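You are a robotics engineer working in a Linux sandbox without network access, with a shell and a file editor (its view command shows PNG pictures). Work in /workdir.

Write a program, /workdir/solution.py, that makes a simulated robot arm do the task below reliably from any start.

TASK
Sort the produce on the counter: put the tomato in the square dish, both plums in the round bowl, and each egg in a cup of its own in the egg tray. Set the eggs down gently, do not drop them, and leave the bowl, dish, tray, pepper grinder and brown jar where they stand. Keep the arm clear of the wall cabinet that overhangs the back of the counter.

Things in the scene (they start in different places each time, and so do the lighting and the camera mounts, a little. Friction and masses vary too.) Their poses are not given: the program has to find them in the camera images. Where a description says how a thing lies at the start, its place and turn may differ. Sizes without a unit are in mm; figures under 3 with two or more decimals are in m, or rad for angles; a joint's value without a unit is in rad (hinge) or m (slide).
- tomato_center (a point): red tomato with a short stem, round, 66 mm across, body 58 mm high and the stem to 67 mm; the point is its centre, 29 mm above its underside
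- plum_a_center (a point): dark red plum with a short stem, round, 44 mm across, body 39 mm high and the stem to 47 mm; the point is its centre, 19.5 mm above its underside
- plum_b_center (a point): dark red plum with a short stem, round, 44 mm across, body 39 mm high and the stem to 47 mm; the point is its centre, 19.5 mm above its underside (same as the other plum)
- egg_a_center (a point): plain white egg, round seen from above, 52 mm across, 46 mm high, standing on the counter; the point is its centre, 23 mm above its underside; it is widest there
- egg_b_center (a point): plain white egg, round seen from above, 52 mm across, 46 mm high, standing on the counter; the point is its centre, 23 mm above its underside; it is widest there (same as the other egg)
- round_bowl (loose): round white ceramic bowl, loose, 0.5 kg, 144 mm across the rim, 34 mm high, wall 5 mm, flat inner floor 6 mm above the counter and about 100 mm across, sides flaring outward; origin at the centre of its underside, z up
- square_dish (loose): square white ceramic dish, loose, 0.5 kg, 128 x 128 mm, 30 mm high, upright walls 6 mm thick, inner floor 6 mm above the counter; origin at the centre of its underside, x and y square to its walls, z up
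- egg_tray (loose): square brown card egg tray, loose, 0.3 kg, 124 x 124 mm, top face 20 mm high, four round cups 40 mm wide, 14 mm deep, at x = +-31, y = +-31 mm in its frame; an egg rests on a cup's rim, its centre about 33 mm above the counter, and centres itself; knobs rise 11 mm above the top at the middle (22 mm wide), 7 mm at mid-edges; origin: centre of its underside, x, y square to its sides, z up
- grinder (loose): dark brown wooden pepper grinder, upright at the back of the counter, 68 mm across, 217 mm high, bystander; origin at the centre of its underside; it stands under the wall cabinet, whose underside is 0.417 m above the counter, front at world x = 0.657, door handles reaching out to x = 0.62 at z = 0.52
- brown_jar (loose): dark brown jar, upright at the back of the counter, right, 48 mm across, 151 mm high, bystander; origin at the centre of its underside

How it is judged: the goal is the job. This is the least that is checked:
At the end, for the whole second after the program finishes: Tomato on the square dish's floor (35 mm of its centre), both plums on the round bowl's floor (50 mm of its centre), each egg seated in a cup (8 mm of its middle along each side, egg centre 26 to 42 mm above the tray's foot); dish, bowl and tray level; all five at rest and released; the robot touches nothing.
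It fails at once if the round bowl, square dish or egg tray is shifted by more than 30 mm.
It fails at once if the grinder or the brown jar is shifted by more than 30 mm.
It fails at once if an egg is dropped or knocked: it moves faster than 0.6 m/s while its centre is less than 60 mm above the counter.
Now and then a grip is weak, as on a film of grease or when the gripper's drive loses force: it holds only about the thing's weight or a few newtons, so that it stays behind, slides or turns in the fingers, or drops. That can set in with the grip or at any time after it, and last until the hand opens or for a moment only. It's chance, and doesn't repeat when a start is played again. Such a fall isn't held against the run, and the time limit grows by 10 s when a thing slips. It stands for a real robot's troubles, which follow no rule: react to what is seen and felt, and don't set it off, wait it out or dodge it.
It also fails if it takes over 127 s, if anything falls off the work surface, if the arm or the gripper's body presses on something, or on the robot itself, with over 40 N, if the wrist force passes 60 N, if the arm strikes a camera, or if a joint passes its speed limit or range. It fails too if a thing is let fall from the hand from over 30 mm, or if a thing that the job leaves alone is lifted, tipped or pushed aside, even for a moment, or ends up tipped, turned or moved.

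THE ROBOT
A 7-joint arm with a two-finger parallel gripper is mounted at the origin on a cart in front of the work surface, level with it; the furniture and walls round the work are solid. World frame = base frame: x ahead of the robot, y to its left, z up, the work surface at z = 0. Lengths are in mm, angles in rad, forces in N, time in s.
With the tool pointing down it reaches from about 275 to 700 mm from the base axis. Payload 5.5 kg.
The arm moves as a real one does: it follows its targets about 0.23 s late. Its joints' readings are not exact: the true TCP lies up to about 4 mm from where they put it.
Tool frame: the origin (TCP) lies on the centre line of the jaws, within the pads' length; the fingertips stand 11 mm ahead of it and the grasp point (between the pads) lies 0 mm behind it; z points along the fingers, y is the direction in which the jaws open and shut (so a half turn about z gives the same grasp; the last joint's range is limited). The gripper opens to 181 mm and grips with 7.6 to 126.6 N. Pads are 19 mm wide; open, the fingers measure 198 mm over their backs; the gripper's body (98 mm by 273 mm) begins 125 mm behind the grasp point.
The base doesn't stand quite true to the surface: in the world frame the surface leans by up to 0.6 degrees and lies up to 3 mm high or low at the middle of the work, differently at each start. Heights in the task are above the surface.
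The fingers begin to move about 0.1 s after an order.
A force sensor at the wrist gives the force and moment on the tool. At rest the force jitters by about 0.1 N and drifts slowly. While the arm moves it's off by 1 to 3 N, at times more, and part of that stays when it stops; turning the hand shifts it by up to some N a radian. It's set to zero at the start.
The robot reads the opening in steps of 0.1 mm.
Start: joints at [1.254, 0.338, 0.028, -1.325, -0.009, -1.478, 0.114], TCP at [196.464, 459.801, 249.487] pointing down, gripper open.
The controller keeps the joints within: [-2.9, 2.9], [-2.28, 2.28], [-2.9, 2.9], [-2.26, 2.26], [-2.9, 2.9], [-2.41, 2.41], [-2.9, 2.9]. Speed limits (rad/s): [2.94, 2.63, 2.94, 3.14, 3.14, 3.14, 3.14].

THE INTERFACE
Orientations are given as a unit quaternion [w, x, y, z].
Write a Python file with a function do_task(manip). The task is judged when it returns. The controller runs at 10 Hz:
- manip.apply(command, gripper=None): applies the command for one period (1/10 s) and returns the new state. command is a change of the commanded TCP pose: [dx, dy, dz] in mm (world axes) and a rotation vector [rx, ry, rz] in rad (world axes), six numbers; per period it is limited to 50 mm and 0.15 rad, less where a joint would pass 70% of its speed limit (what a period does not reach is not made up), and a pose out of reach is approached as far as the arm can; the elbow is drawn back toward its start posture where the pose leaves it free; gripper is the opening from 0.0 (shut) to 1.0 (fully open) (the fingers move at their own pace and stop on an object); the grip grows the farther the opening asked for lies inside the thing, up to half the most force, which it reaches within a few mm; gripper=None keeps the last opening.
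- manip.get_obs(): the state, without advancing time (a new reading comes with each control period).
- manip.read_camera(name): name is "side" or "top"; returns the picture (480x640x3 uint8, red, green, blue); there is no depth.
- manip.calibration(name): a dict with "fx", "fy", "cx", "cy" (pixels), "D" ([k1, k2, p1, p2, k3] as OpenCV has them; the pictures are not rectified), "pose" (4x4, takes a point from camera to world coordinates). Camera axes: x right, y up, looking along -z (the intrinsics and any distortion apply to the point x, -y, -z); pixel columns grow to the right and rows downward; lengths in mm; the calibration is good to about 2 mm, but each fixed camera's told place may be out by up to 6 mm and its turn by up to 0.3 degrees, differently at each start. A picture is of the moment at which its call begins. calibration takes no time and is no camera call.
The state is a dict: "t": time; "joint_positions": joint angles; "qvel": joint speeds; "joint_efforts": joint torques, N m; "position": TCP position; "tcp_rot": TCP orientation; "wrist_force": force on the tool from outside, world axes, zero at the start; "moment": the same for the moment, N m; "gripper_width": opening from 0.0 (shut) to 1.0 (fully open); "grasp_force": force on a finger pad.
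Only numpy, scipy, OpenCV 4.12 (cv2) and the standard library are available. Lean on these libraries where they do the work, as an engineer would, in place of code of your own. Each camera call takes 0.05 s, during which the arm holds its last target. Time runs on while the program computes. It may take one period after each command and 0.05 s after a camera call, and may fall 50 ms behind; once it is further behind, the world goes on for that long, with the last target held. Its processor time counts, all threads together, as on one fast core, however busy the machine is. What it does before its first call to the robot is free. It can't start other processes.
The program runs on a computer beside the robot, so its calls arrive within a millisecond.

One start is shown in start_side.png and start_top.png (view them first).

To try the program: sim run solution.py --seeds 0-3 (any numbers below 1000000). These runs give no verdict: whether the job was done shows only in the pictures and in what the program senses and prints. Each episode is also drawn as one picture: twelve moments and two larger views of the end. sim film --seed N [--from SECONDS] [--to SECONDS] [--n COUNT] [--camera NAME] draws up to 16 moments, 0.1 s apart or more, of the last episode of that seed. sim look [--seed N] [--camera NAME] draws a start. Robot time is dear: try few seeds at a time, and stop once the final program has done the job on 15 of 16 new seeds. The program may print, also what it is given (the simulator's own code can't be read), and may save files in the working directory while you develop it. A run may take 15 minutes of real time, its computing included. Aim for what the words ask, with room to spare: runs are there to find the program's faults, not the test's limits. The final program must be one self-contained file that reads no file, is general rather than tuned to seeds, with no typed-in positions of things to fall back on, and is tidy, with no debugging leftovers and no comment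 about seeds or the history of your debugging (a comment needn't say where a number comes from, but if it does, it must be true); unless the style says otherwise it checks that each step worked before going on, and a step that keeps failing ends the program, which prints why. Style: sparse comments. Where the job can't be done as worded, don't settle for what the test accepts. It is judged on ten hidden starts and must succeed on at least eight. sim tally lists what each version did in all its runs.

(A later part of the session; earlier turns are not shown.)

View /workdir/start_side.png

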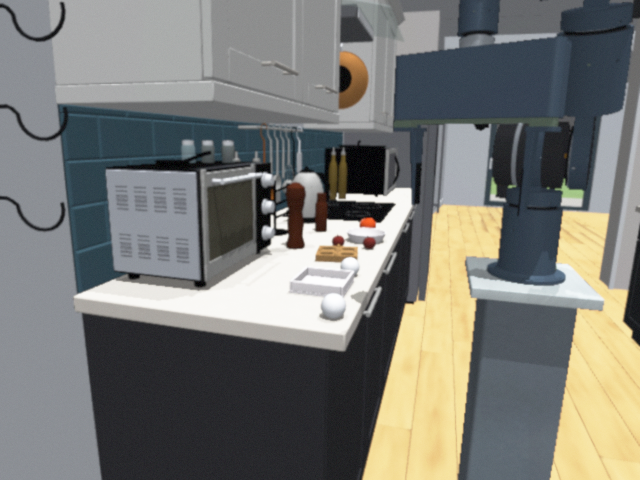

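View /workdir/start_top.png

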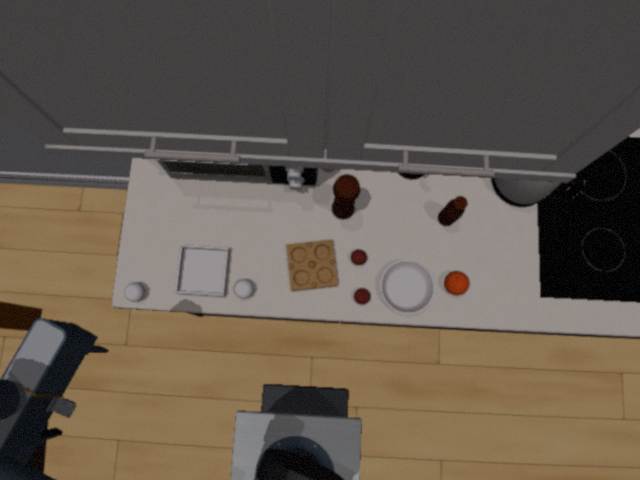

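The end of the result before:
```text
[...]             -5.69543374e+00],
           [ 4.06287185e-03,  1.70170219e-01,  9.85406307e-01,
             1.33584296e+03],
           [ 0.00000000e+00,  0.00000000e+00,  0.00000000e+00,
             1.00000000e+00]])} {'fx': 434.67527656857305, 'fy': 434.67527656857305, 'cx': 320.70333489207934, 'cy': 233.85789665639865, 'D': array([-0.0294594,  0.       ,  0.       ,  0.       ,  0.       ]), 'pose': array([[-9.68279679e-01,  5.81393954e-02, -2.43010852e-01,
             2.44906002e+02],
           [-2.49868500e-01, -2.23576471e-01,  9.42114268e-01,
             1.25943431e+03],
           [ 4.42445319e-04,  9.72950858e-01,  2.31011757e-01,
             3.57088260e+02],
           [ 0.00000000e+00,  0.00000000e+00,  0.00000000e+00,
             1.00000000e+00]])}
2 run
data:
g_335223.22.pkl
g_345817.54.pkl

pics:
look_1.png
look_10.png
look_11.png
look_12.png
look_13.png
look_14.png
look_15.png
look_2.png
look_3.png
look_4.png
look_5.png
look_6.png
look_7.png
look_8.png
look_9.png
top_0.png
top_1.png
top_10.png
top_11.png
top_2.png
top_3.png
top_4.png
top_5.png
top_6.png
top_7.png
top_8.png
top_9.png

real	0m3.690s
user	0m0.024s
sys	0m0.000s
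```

```bash
cd /workdir; sed -i '/print(d\[/d' grab.py; mv data/g_335223.22.pkl data/s0.pkl; mv data/g_345817.54.pkl data/s1.pkl
sim run grab.py --seeds 2-23 > g.log; python3 - <<'E'
import re,os
t=open('g.log').read()
for s,f in re.findall(r'seed (\d+):.*?FILE (\S+)',t,re.S): os.rename(f,f'data/s{s}.pkl')
E
cat > common.py <<'E'
import numpy as np, cv2, pickle
def load(s): return pickle.load(open(f'data/s{s}.pkl','rb'))
def proj(cal,P):
    T=np.array(cal['pose']); q=(np.asarray(P,float)-T[:3,3])@T[:3,:3]
    x=q[...,0]/-q[...,2]; y=q[...,1]/q[...,2]; k=1+cal['D'][0]*(x*x+y*y)
    return np.stack([cal['fx']*x*k+cal['cx'],cal['fy']*y*k+cal['cy']],-1)
def ortho(cal,im,z,res=1.0):
    X,Y=np.meshgrid(np.arange(800,300,-res),np.arange(600,-600,-res),indexing='ij')
    uv=proj(cal,np.stack([X,Y,X*0+z],-1)).astype('f4')
    return cv2.remap(im,uv[...,0],uv[...,1],cv2.INTER_CUBIC)
E
python3 - <<'E'
from common import *
for k in range(2):
  o=[]
  for s in range(12*k,12*k+12):
    d=load(s); im=np.mean(d['top'],0).astype('f4'); a=ortho(d['top_cal'],im,20,1.8)*1.3
    cv2.putText(a,str(s),(5,20),0,.7,(0,255,0),2);o.append(a)
  cv2.imwrite(f'm{k}.png',np.vstack([np.hstack(o[i:i+3]) for i in range(0,12,3)])[...,::-1])
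print(np.std(np.array(d['top'],float),0,ddof=1)[230:300,150:500].mean())
E
```

View /workdir/m0.png

View /workdir/m1.png

```text
1.617803130762951
[ WARN:0@0.156] global loadsave.cpp:1063 imwrite_ Unsupported depth image for selected encoder is fallbacked to CV_8U.
```

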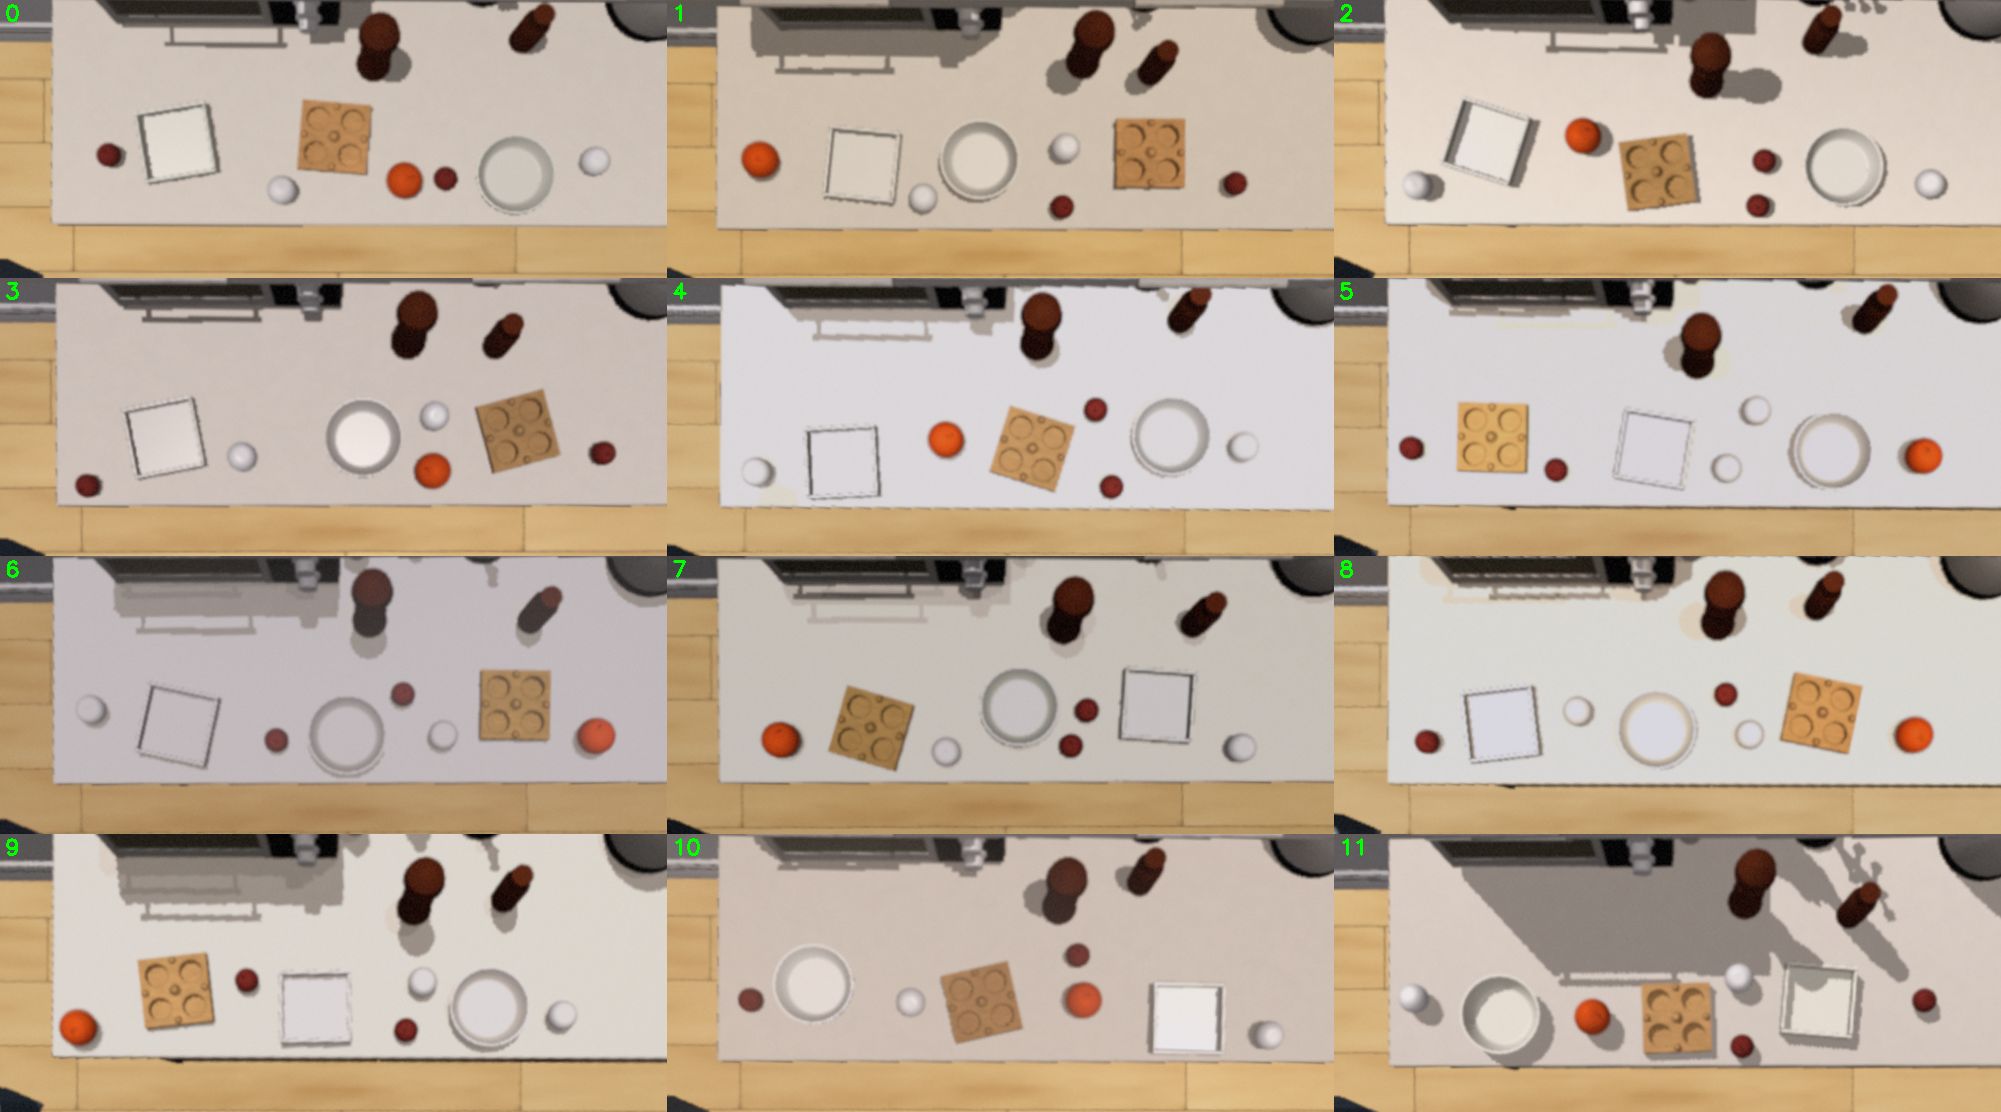

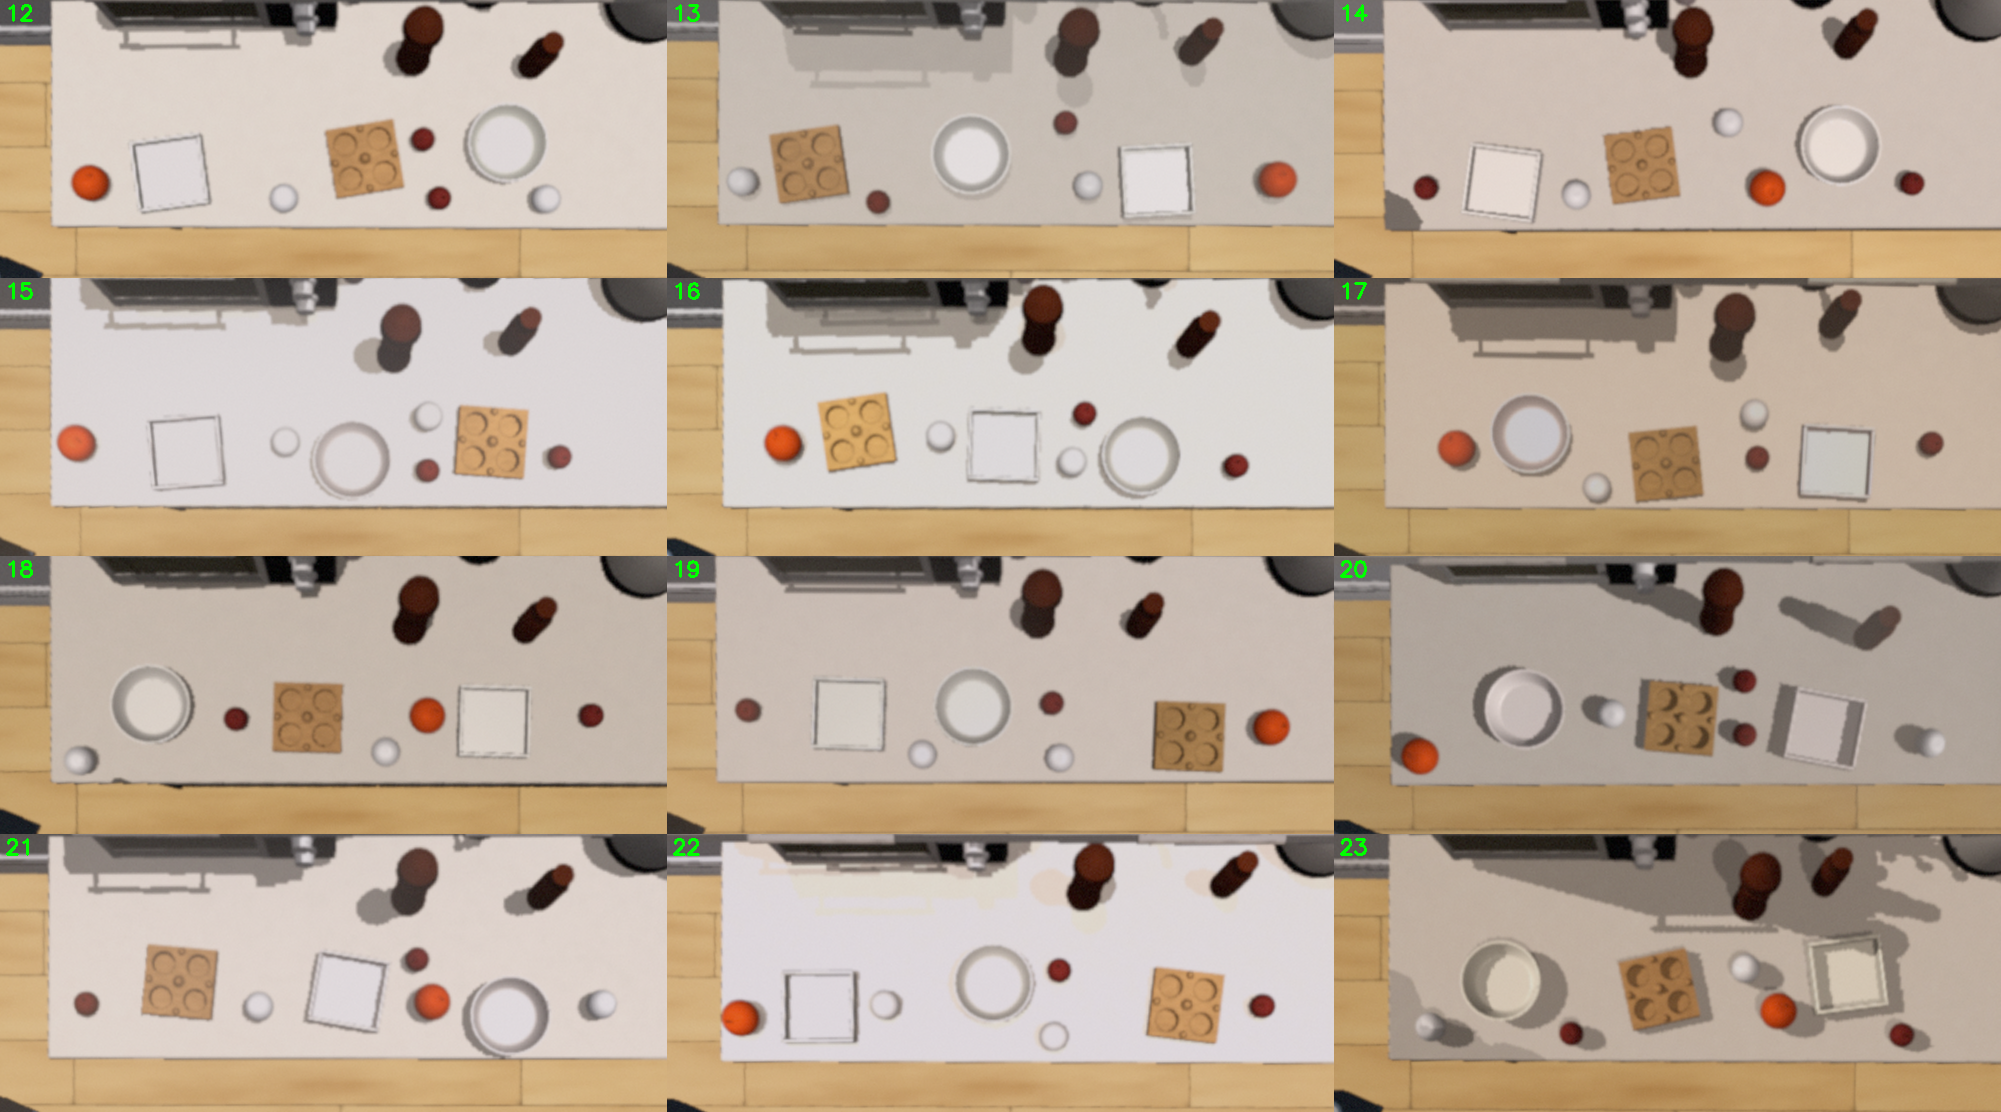

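```bash
cd /workdir; cat > probe.py <<'E'
import numpy as np, pickle
from scipy.spatial.transform import Rotation as R
def rot(yaw,tx=0,ty=0): return R.from_rotvec([tx,ty,0])*R.from_euler('z',yaw)*R.from_euler('x',np.pi)
def do_task(m):
    o=m.get_obs(); S={'p':o['position'].copy(),'r':R.from_quat(o['tcp_rot'],scalar_first=True)}; log=[];shots=[]
    def go(p,r,g=None,v=250,hold=6):
        p=np.array(p,float);d=p-S['p'];w=(r*S['r'].inv()).as_rotvec()
        n=int(max(np.linalg.norm(d)/v,np.linalg.norm(w)/.8)*15)+2
        s=np.linspace(0,1,n+1);s=3*s*s-2*s**3
        for i,a in enumerate(list(np.diff(s))+[0]*hold):
            o=m.apply(np.r_[d*a,w*a],g); S['p']=S['p']+d*a; log.append((S['p'].copy(),g,o))
        S['r']=r; print(p,o['position'].round(1),o['joint_positions'].round(2),round(o['gripper_width']*181,1),o['wrist_force'].round(1),round(o['t'],1))
        shots.append((o,m.read_camera('top'),m.read_camera('side')))
    go([250,560,150],rot(np.pi/2),.4)
    go([250,560,150],rot(0),0)
    go([480,400,100],rot(0),0)
    go([520,300,100],rot(0,0,-.6),0.)
    go([520,300,100],rot(0,0,-.6),0.3)
    go([520,0,100],rot(0,0,-.6),0.3)
    go([500,0,100],rot(0),0.3)
    go([480,-400,100],rot(0),0.3)
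    go([480,-400,100],rot(-np.pi/2),0.3)
    go([300,-200,140],rot(0),0.3)
    go([300,0,140],rot(0),0.3)
    pickle.dump((log,shots,m.calibration('top'),m.calibration('side')),open('data/probe.pkl','wb'))
E
sim run probe.py --seeds 0; python3 - <<'E'
from common import *
log,sh,ct,cs=pickle.load(open('data/probe.pkl','rb'))
for k,c in((1,ct),(2,cs)):
    o=[]
    for s in sh:
        a=s[k].copy(); cv2.circle(a,tuple(np.round(proj(c,s[0]['position'])).astype(int)),1,(0,255,0),-1);o.append(a)
    o.append(a*0)
    cv2.imwrite(f'm{k}.png',np.vstack([np.hstack(o[i:i+3]) for i in range(0,12,3)])[...,::-1])
E
```

View /workdir/m1.png

View /workdir/m2.png

```text
seed 0: ran (30.1 s)
  peaks (forces smoothed over 0.04 s; joint_speed as a share of its limit): {'wrist_N': 1.48, 'joint_speed': 0.4}
  printed:
    [250. 560. 150.] [250.  560.4 151.1] [ 1.15  0.62  0.16 -1.15 -0.09 -1.37 -0.27] 72.4 [-3.   0.  -0.2] 1.7
    [250. 560. 150.] [250.3 560.8 150.6] [ 1.25  0.67 -0.02 -1.09  0.01 -1.38  1.23] 0.4 [ 5.6 -5.7 -0. ] 5.5
    [480. 400. 100.] [480.1 400.9 100.2] [ 0.76  0.71  0.05 -1.15 -0.03 -1.28  0.8 ] 0.4 [ 5.9 -5.3  0.1] 8.1
    [520. 300. 100.] [520.6 300.7 100.8] [ 1.42  0.65 -0.64 -1.96 -0.39 -0.29  1.31] 0.4 [ 5.  -5.5  4.3] 10.1
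    [520. 300. 100.] [519.9 299.8 100.1] [ 1.43  0.66 -0.66 -1.95 -0.34 -0.29  1.26] 54.3 [ 5.  -5.5  4. ] 11.0
    [520.   0. 100.] [ 5.185e+02 -4.000e-01  9.950e+01] [ 0.63  0.28 -0.47 -2.25  0.18 -0.05  0.03] 54.3 [ 5.1 -5.7  4.1] 13.7
    [500.   0. 100.] [500.5   0.8 100.5] [ 0.24  0.5  -0.19 -1.55  0.1  -1.09  0.02] 54.3 [ 6.  -5.5 -0. ] 15.7
    [ 480. -400.  100.] [ 480.6 -399.6   99.9] [-0.62  0.71  0.02 -1.15 -0.02 -1.28 -0.6 ] 54.3 [ 5.7 -5.8 -0.2] 19.0
    [ 480. -400.  100.] [ 481.3 -400.4  100.3] [-0.58  0.74 -0.07 -1.11  0.05 -1.29  0.93] 54.3 [  0.4 -14.3  -0. ] 22.8
    [ 300. -200.  140.] [ 299.5 -199.5  140.6] [-0.42  0.11 -0.02 -1.95  0.   -1.08 -0.44] 54.3 [ 5.5 -5.8  0. ] 26.6
    [300.   0. 140.] [297.    0.7 139.5] [ 0.11 -0.06  0.07 -2.12  0.01 -1.08  0.17] 54.3 [ 6.1 -5.5  0.3] 28.7
seed 0 drawn, picture: /workdir/pics/film_25_0.png
1 run
```

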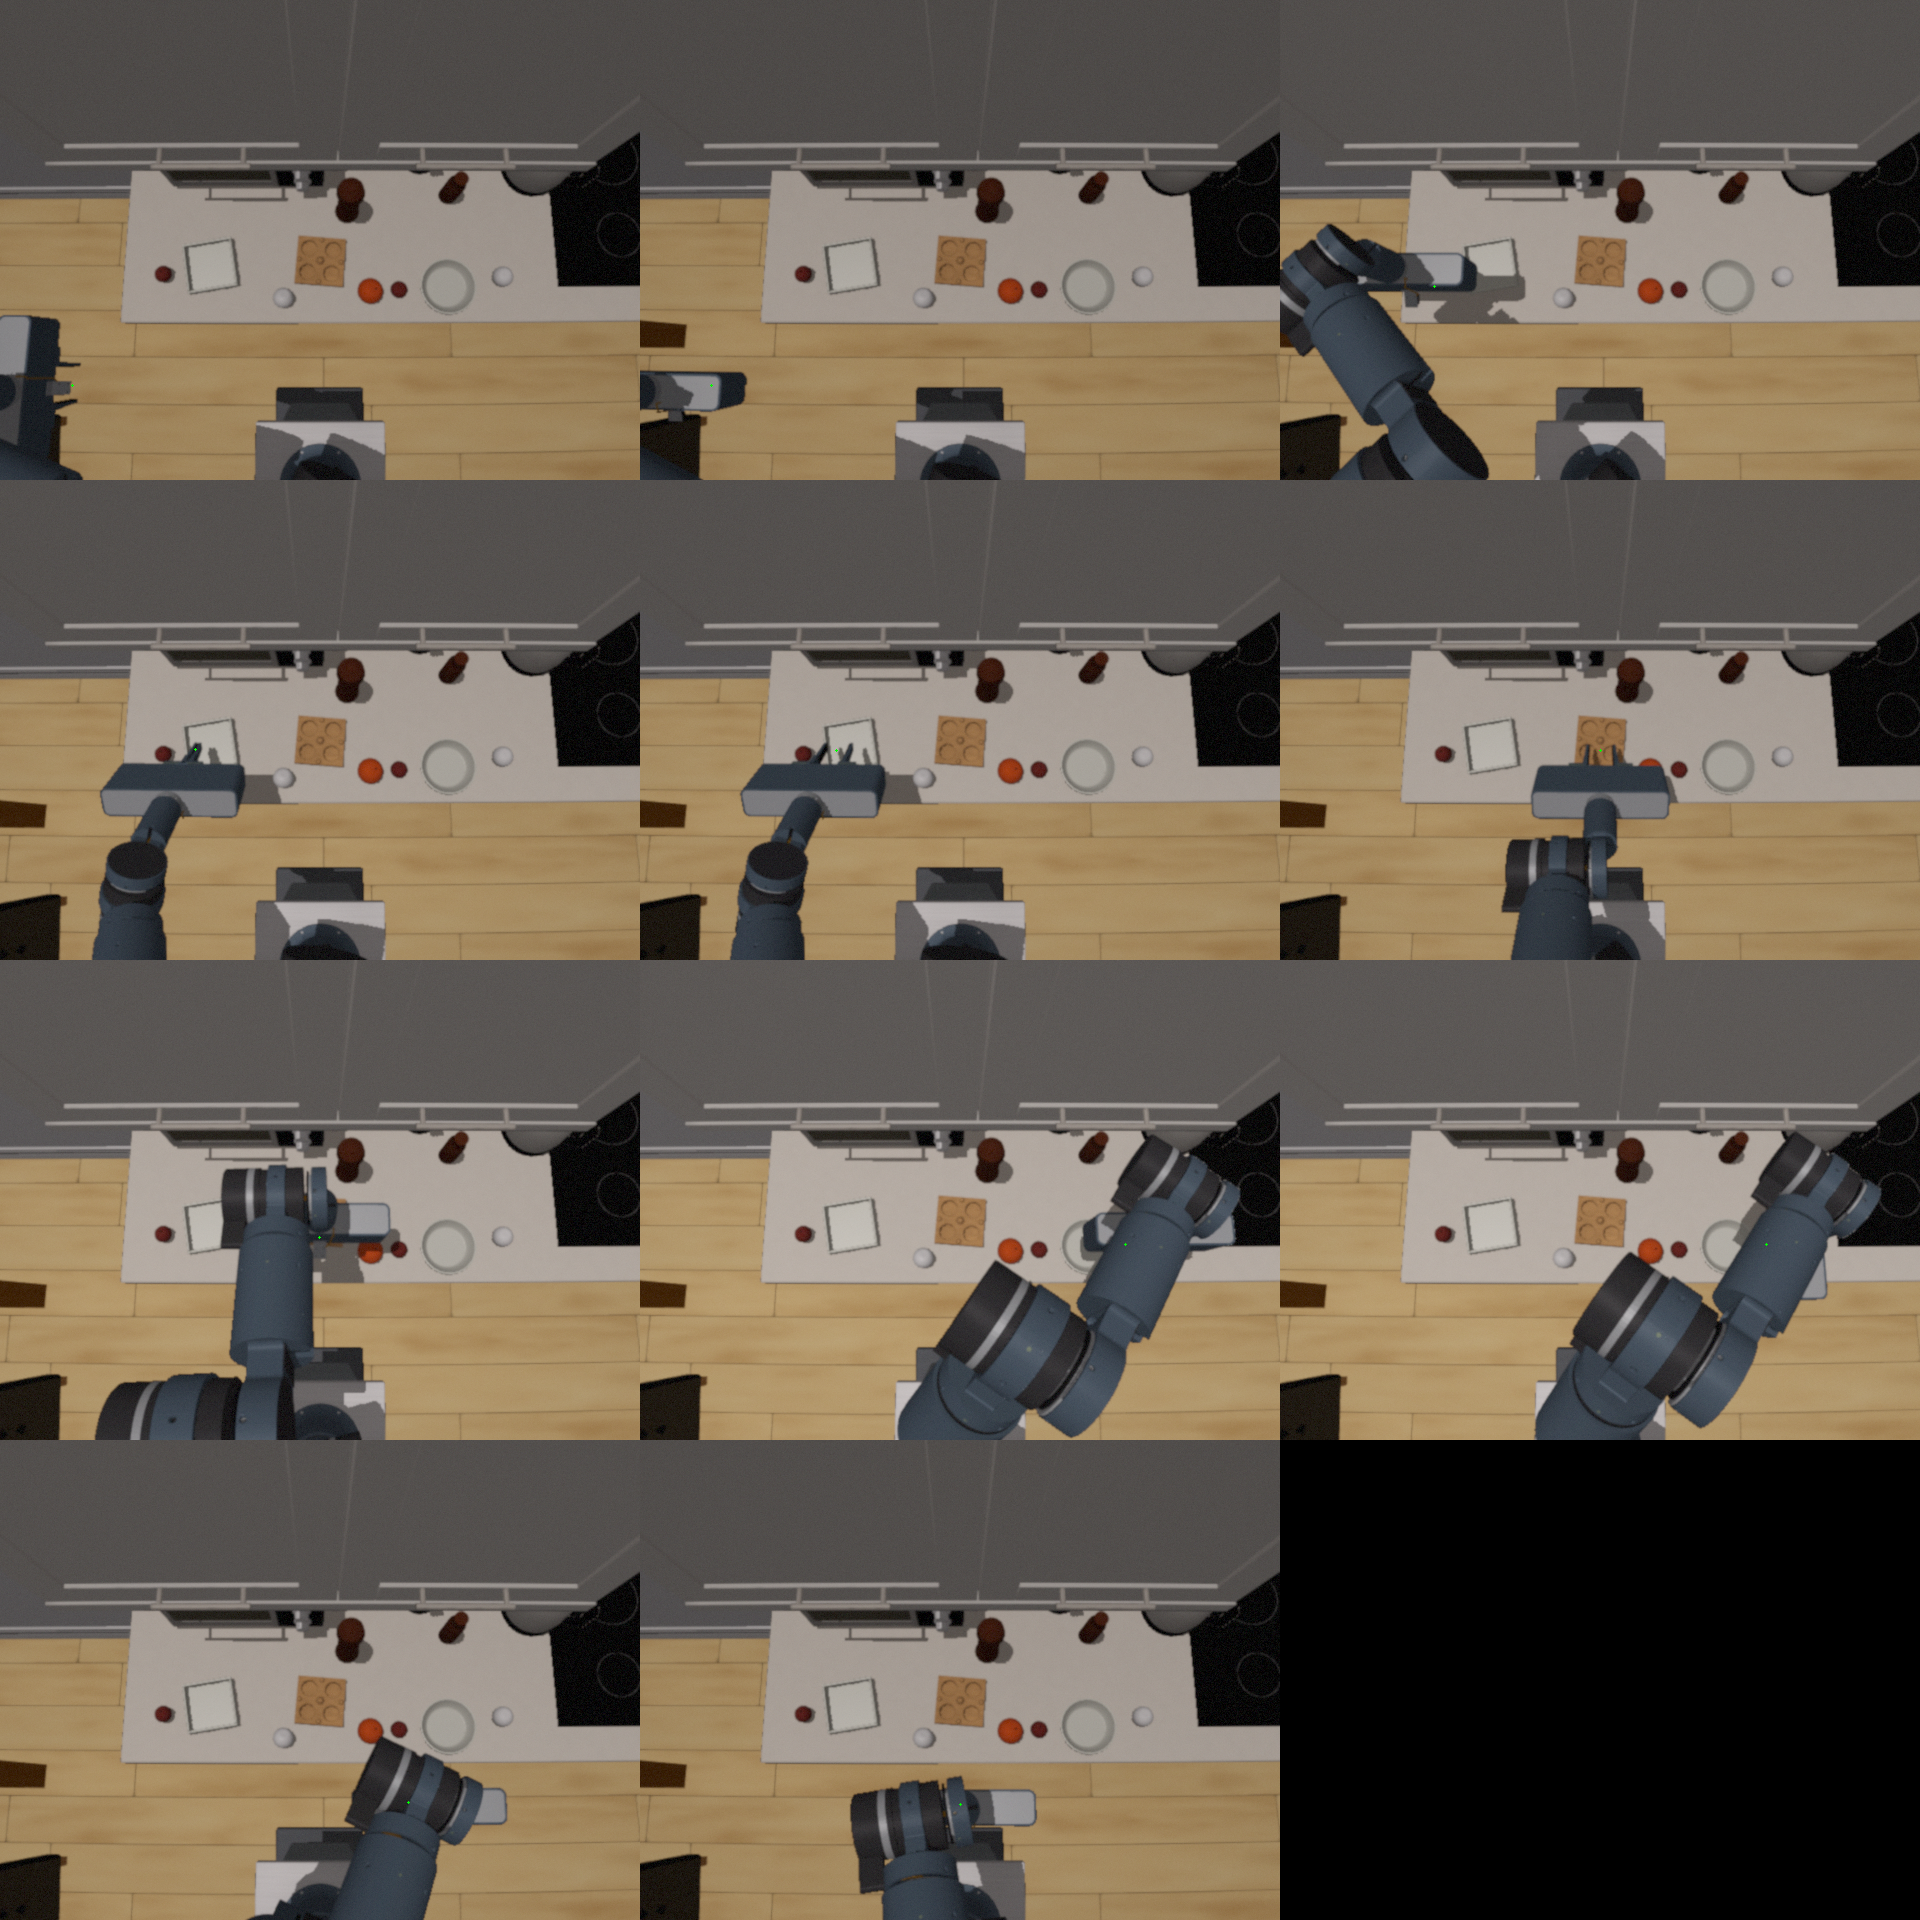

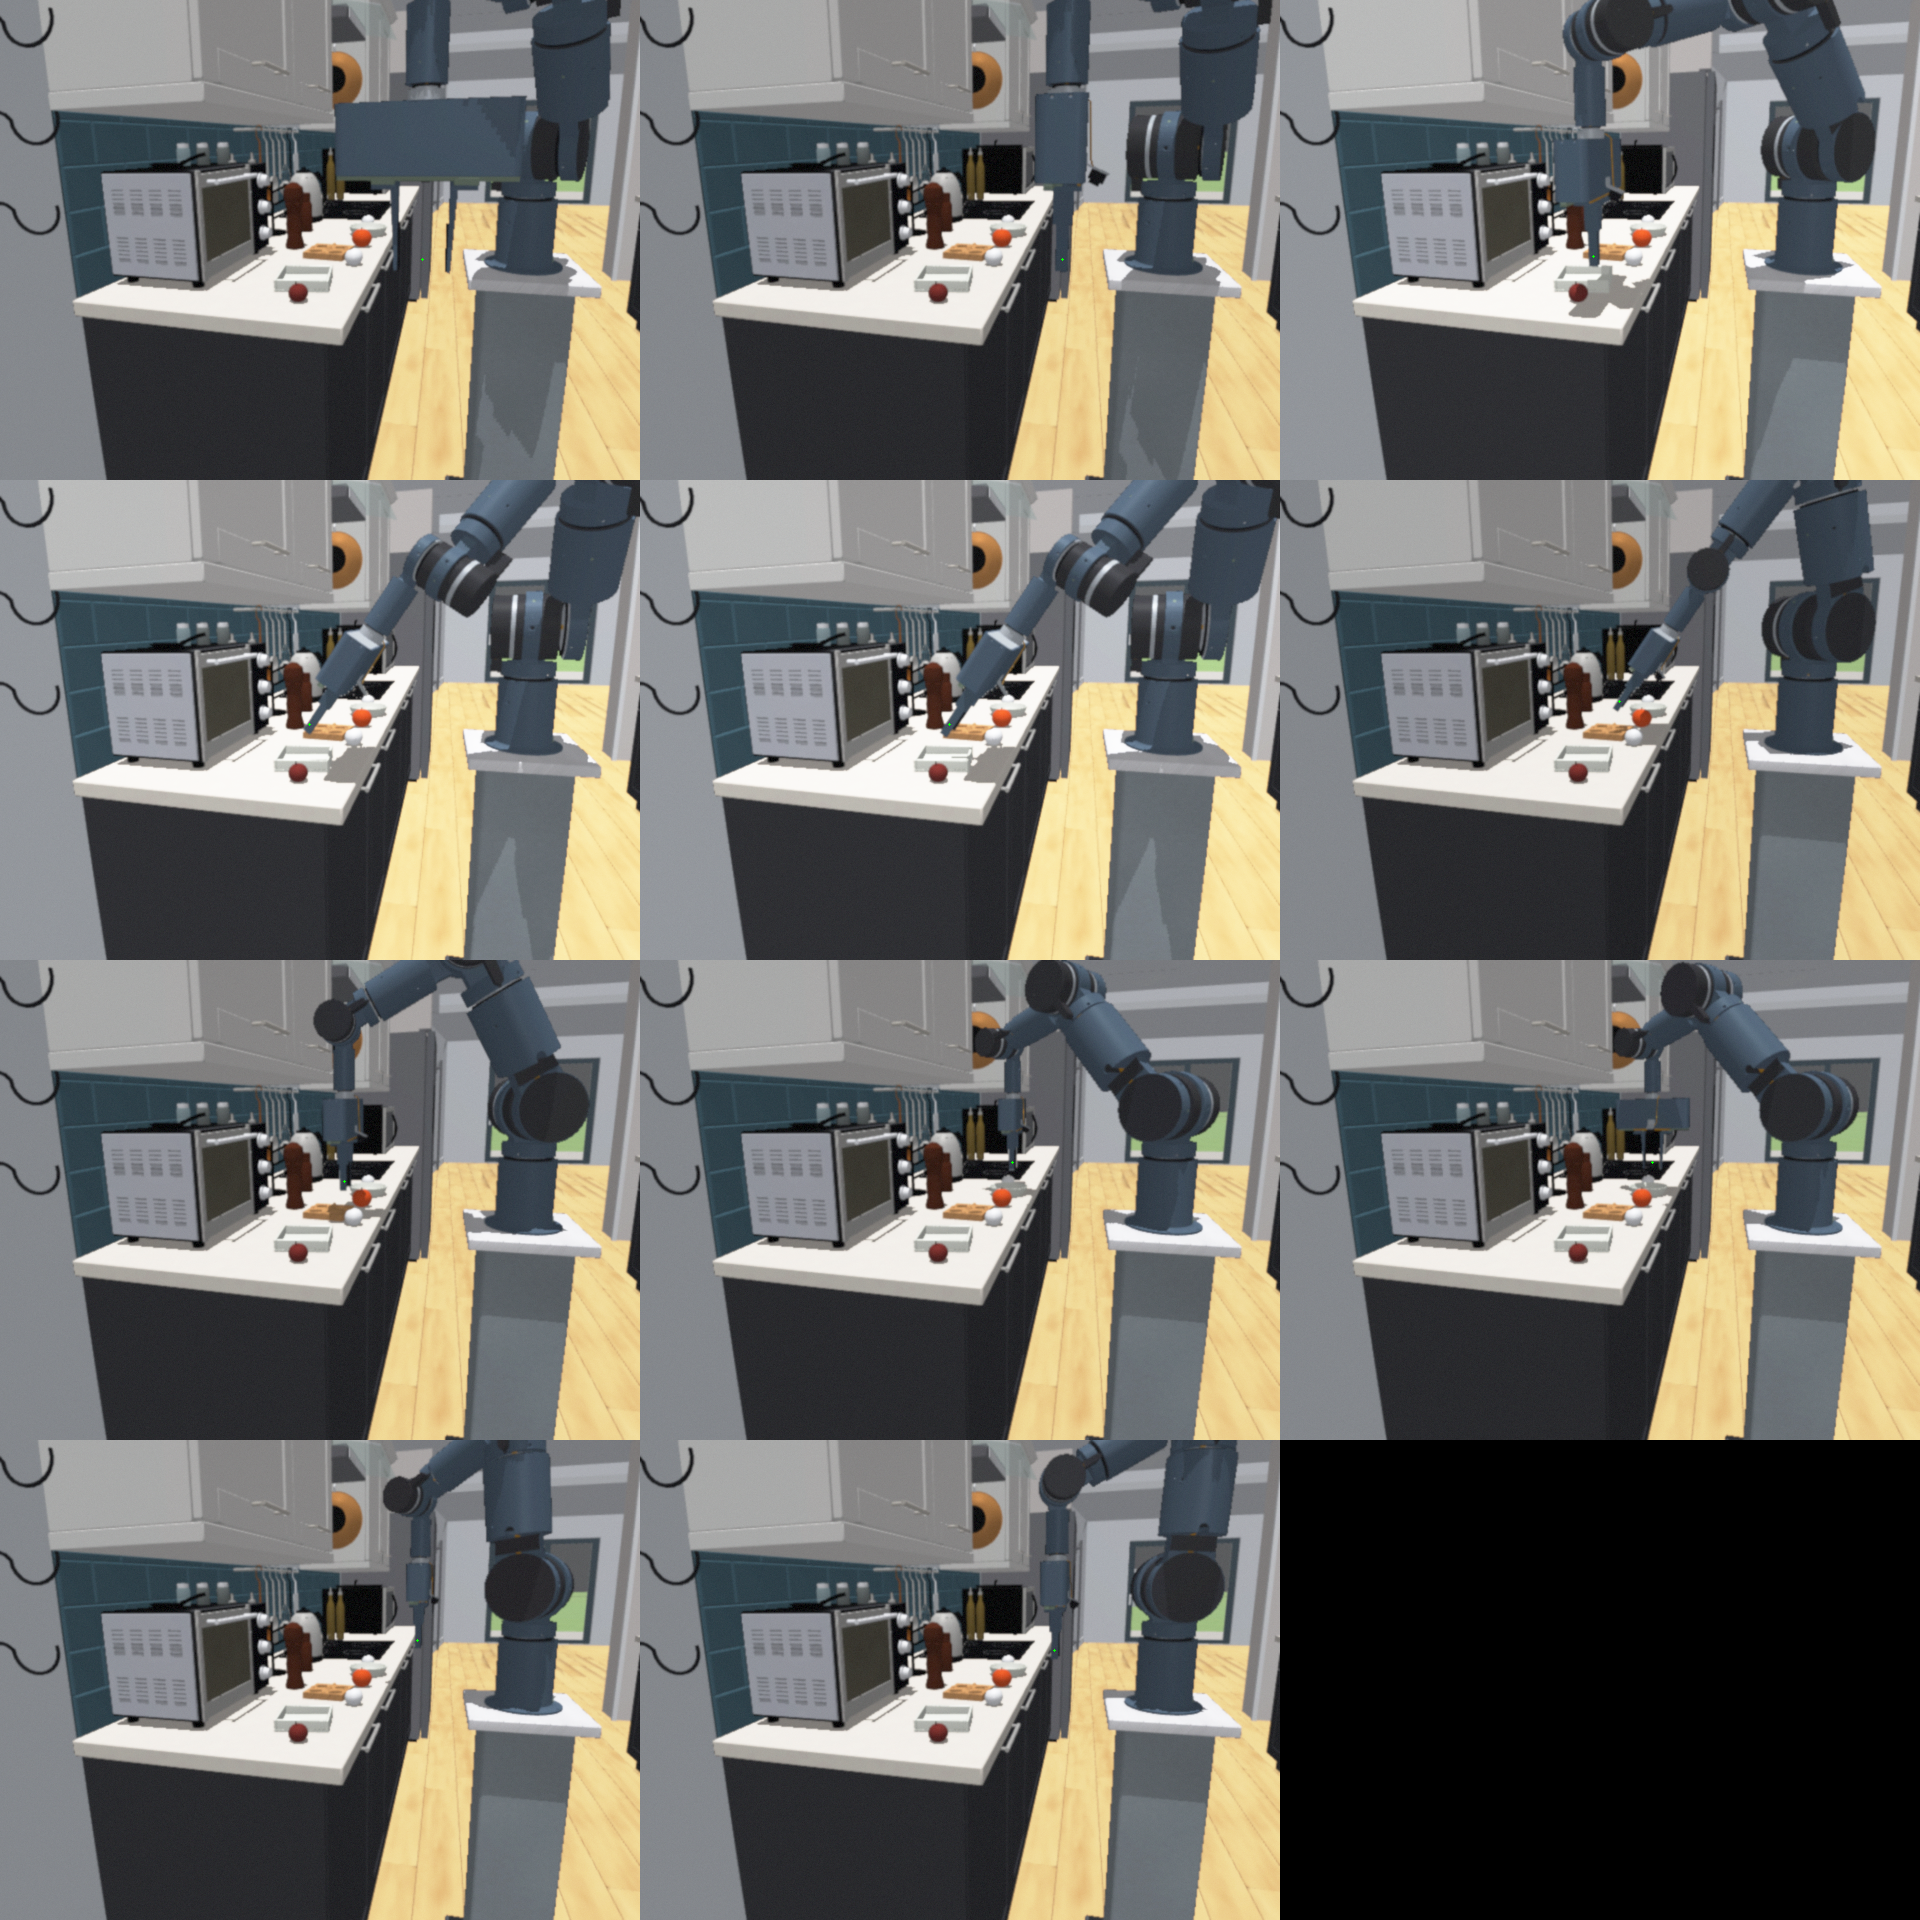

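```bash
cd /workdir; cat > fk.py <<'E'
from common import *
from scipy.spatial.transform import Rotation as R
from scipy.optimize import least_squares
import itertools
log,sh,ct,cs=pickle.load(open('data/probe.pkl','rb'))
Q=np.array([l[2]['joint_positions'] for l in log]);P=np.array([l[2]['position'] for l in log]);Rt=R.from_quat([l[2]['tcp_rot'] for l in log],scalar_first=True)
def frames(Q,sg):
    r=R.identity(len(Q));out=[]
    for i in range(7):
        r=r*R.from_euler('zy'[i%2],sg[i]*Q[:,i:i+1]);out.append(r)
    return out
best=min(itertools.product([1,-1],repeat=7),key=lambda sg:np.std((frames(Q,sg)[-1].inv()*Rt).as_matrix(),0).sum())
F=frames(Q,best);print(best,(F[-1].inv()*Rt).as_matrix().mean(0).round(3))
A=np.concatenate([np.tile(np.eye(3)[:,2:],(len(Q),1,1)),F[0].as_matrix()[:,:,:2],F[2].as_matrix(),F[4].as_matrix(),F[6].as_matrix()],2)
x,res,*_=np.linalg.lstsq(A.reshape(-1,A.shape[2]),P.ravel());print(x.round(1),res)
for l in log[55:82]: print(round(l[2]['t'],1),l[0].round(1),l[2]['position'].round(1),l[2]['wrist_force'].round(1))
print([round(l[2]['gripper_width']*181,1) for l in log[:30]])
def crop(im,c,p,w=40):
    u=proj(c,p);a=cv2.getRectSubPix(im,(2*w+1,2*w+1),tuple(u));a=cv2.resize(a,(600,600),interpolation=cv2.INTER_CUBIC);cv2.circle(a,(300,300),2,(0,255,0),-1);return a
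cv2.imwrite('m.png',np.vstack([np.hstack([crop(sh[i][2],cs,sh[i][0]['position'],90) for i in (0,1,2)]),np.hstack([crop(sh[i][1],ct,sh[i][0]['position'],30) for i in (3,4,5)])])[...,::-1])
E
python3 fk.py
```

View /workdir/m.png

View /workdir/pics/film_25_0.png

```text
(1, 1, 1, -1, 1, -1, 1) [[-1. -0. -0.]
 [ 0. -1.  0.]
 [-0.  0.  1.]]
[321.5  -0.   99.8   0.  -89.  430.7  -0.  -63.8 352.8  -0.    0.  445. ] [3.03847967e-23]
5.8 [257.1 555.1 148.5] [250.6 559.2 150.3] [ 5.7 -5.3  0. ]
5.9 [265.4 549.3 146.7] [252.6 556.4 149.6] [ 5.2 -6.4  0.4]
6.0 [276.3 541.7 144.3] [257.8 553.6 148.5] [ 5.8 -4.6  0.5]
6.1 [289.4 532.6 141.4] [265.9 548.6 146.9] [ 5.5 -4.7  0.3]
6.2 [304.3 522.2 138.2] [276.6 541.6 144.8] [ 5.2 -5.4  0.4]
6.3 [320.7 510.8 134.6] [289.3 533.1 142.1] [ 4.5 -6.2  0.2]
6.4 [338.  498.8 130.9] [303.7 523.4 139. ] [ 5.2 -5.3 -0.6]
6.5 [355.9 486.3 127. ] [319.5 512.5 135.6] [ 4.3 -5.8 -0.4]
6.6 [374.1 473.7 123. ] [336.4 500.9 132.3] [ 5.1 -6.  -0.5]
6.7 [392.  461.2 119.1] [354.3 488.9 129.9] [ 7.1 -5.6  0.6]
6.8 [409.3 449.2 115.4] [372.7 476.9 128.3] [ 5.4 -6.  -0.2]
6.9 [425.7 437.8 111.8] [390.5 464.9 125.5] [ 5.4 -5.4  1.9]
7.0 [440.6 427.4 108.6] [407.1 452.  121.1] [ 5.9 -5.5  0.5]
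7.1 [453.7 418.3 105.7] [421.9 438.8 115.9] [ 6.3 -5.2  0.8]
7.2 [464.6 410.7 103.3] [435.1 426.4 111.1] [ 5.3 -6.  -0.3]
7.3 [472.9 404.9 101.5] [448.6 417.8 108.3] [ 5.9 -6.2 -0.3]
7.4 [478.2 401.3 100.4] [460.5 411.9 105.8] [ 6.1 -5.4  0.8]
7.5 [480. 400. 100.] [469.  406.7 103. ] [ 6.1 -5.6  0.1]
7.6 [480. 400. 100.] [474.4 403.2 101.3] [ 6.2 -5.6 -0.6]
7.7 [480. 400. 100.] [477.4 401.6 100.7] [ 6.  -5.5 -0.4]
7.8 [480. 400. 100.] [478.7 401.1 100.6] [ 6.  -5.2 -0.1]
7.9 [480. 400. 100.] [479.2 400.9 100.5] [ 5.8 -5.2 -0. ]
8.0 [480. 400. 100.] [479.7 400.9 100.3] [ 5.7 -5.5 -0. ]
8.1 [480. 400. 100.] [480.1 400.9 100.2] [ 5.9 -5.3  0.1]
8.3 [480.7 398.3 100. ] [481.1 401.4 100. ] [ 5.7 -5.7  0.1]
8.4 [482.5 393.6 100. ] [482.7 401.9  99.6] [ 6.  -5.2  0.8]
8.5 [485.4 386.5 100. ] [482.5 400.   97.8] [ 5.8 -4.8 -0.3]
[181.0, 167.5, 146.7, 125.0, 103.2, 81.5, 73.5, 72.5, 72.4, 72.4, 72.4, 72.4, 72.4, 72.4, 72.4, 72.4, 72.4, 72.4, 59.0, 38.1, 16.4, 2.2, 0.4, 0.4, 0.4, 0.4, 0.4, 0.4, 0.4, 0.4]
```

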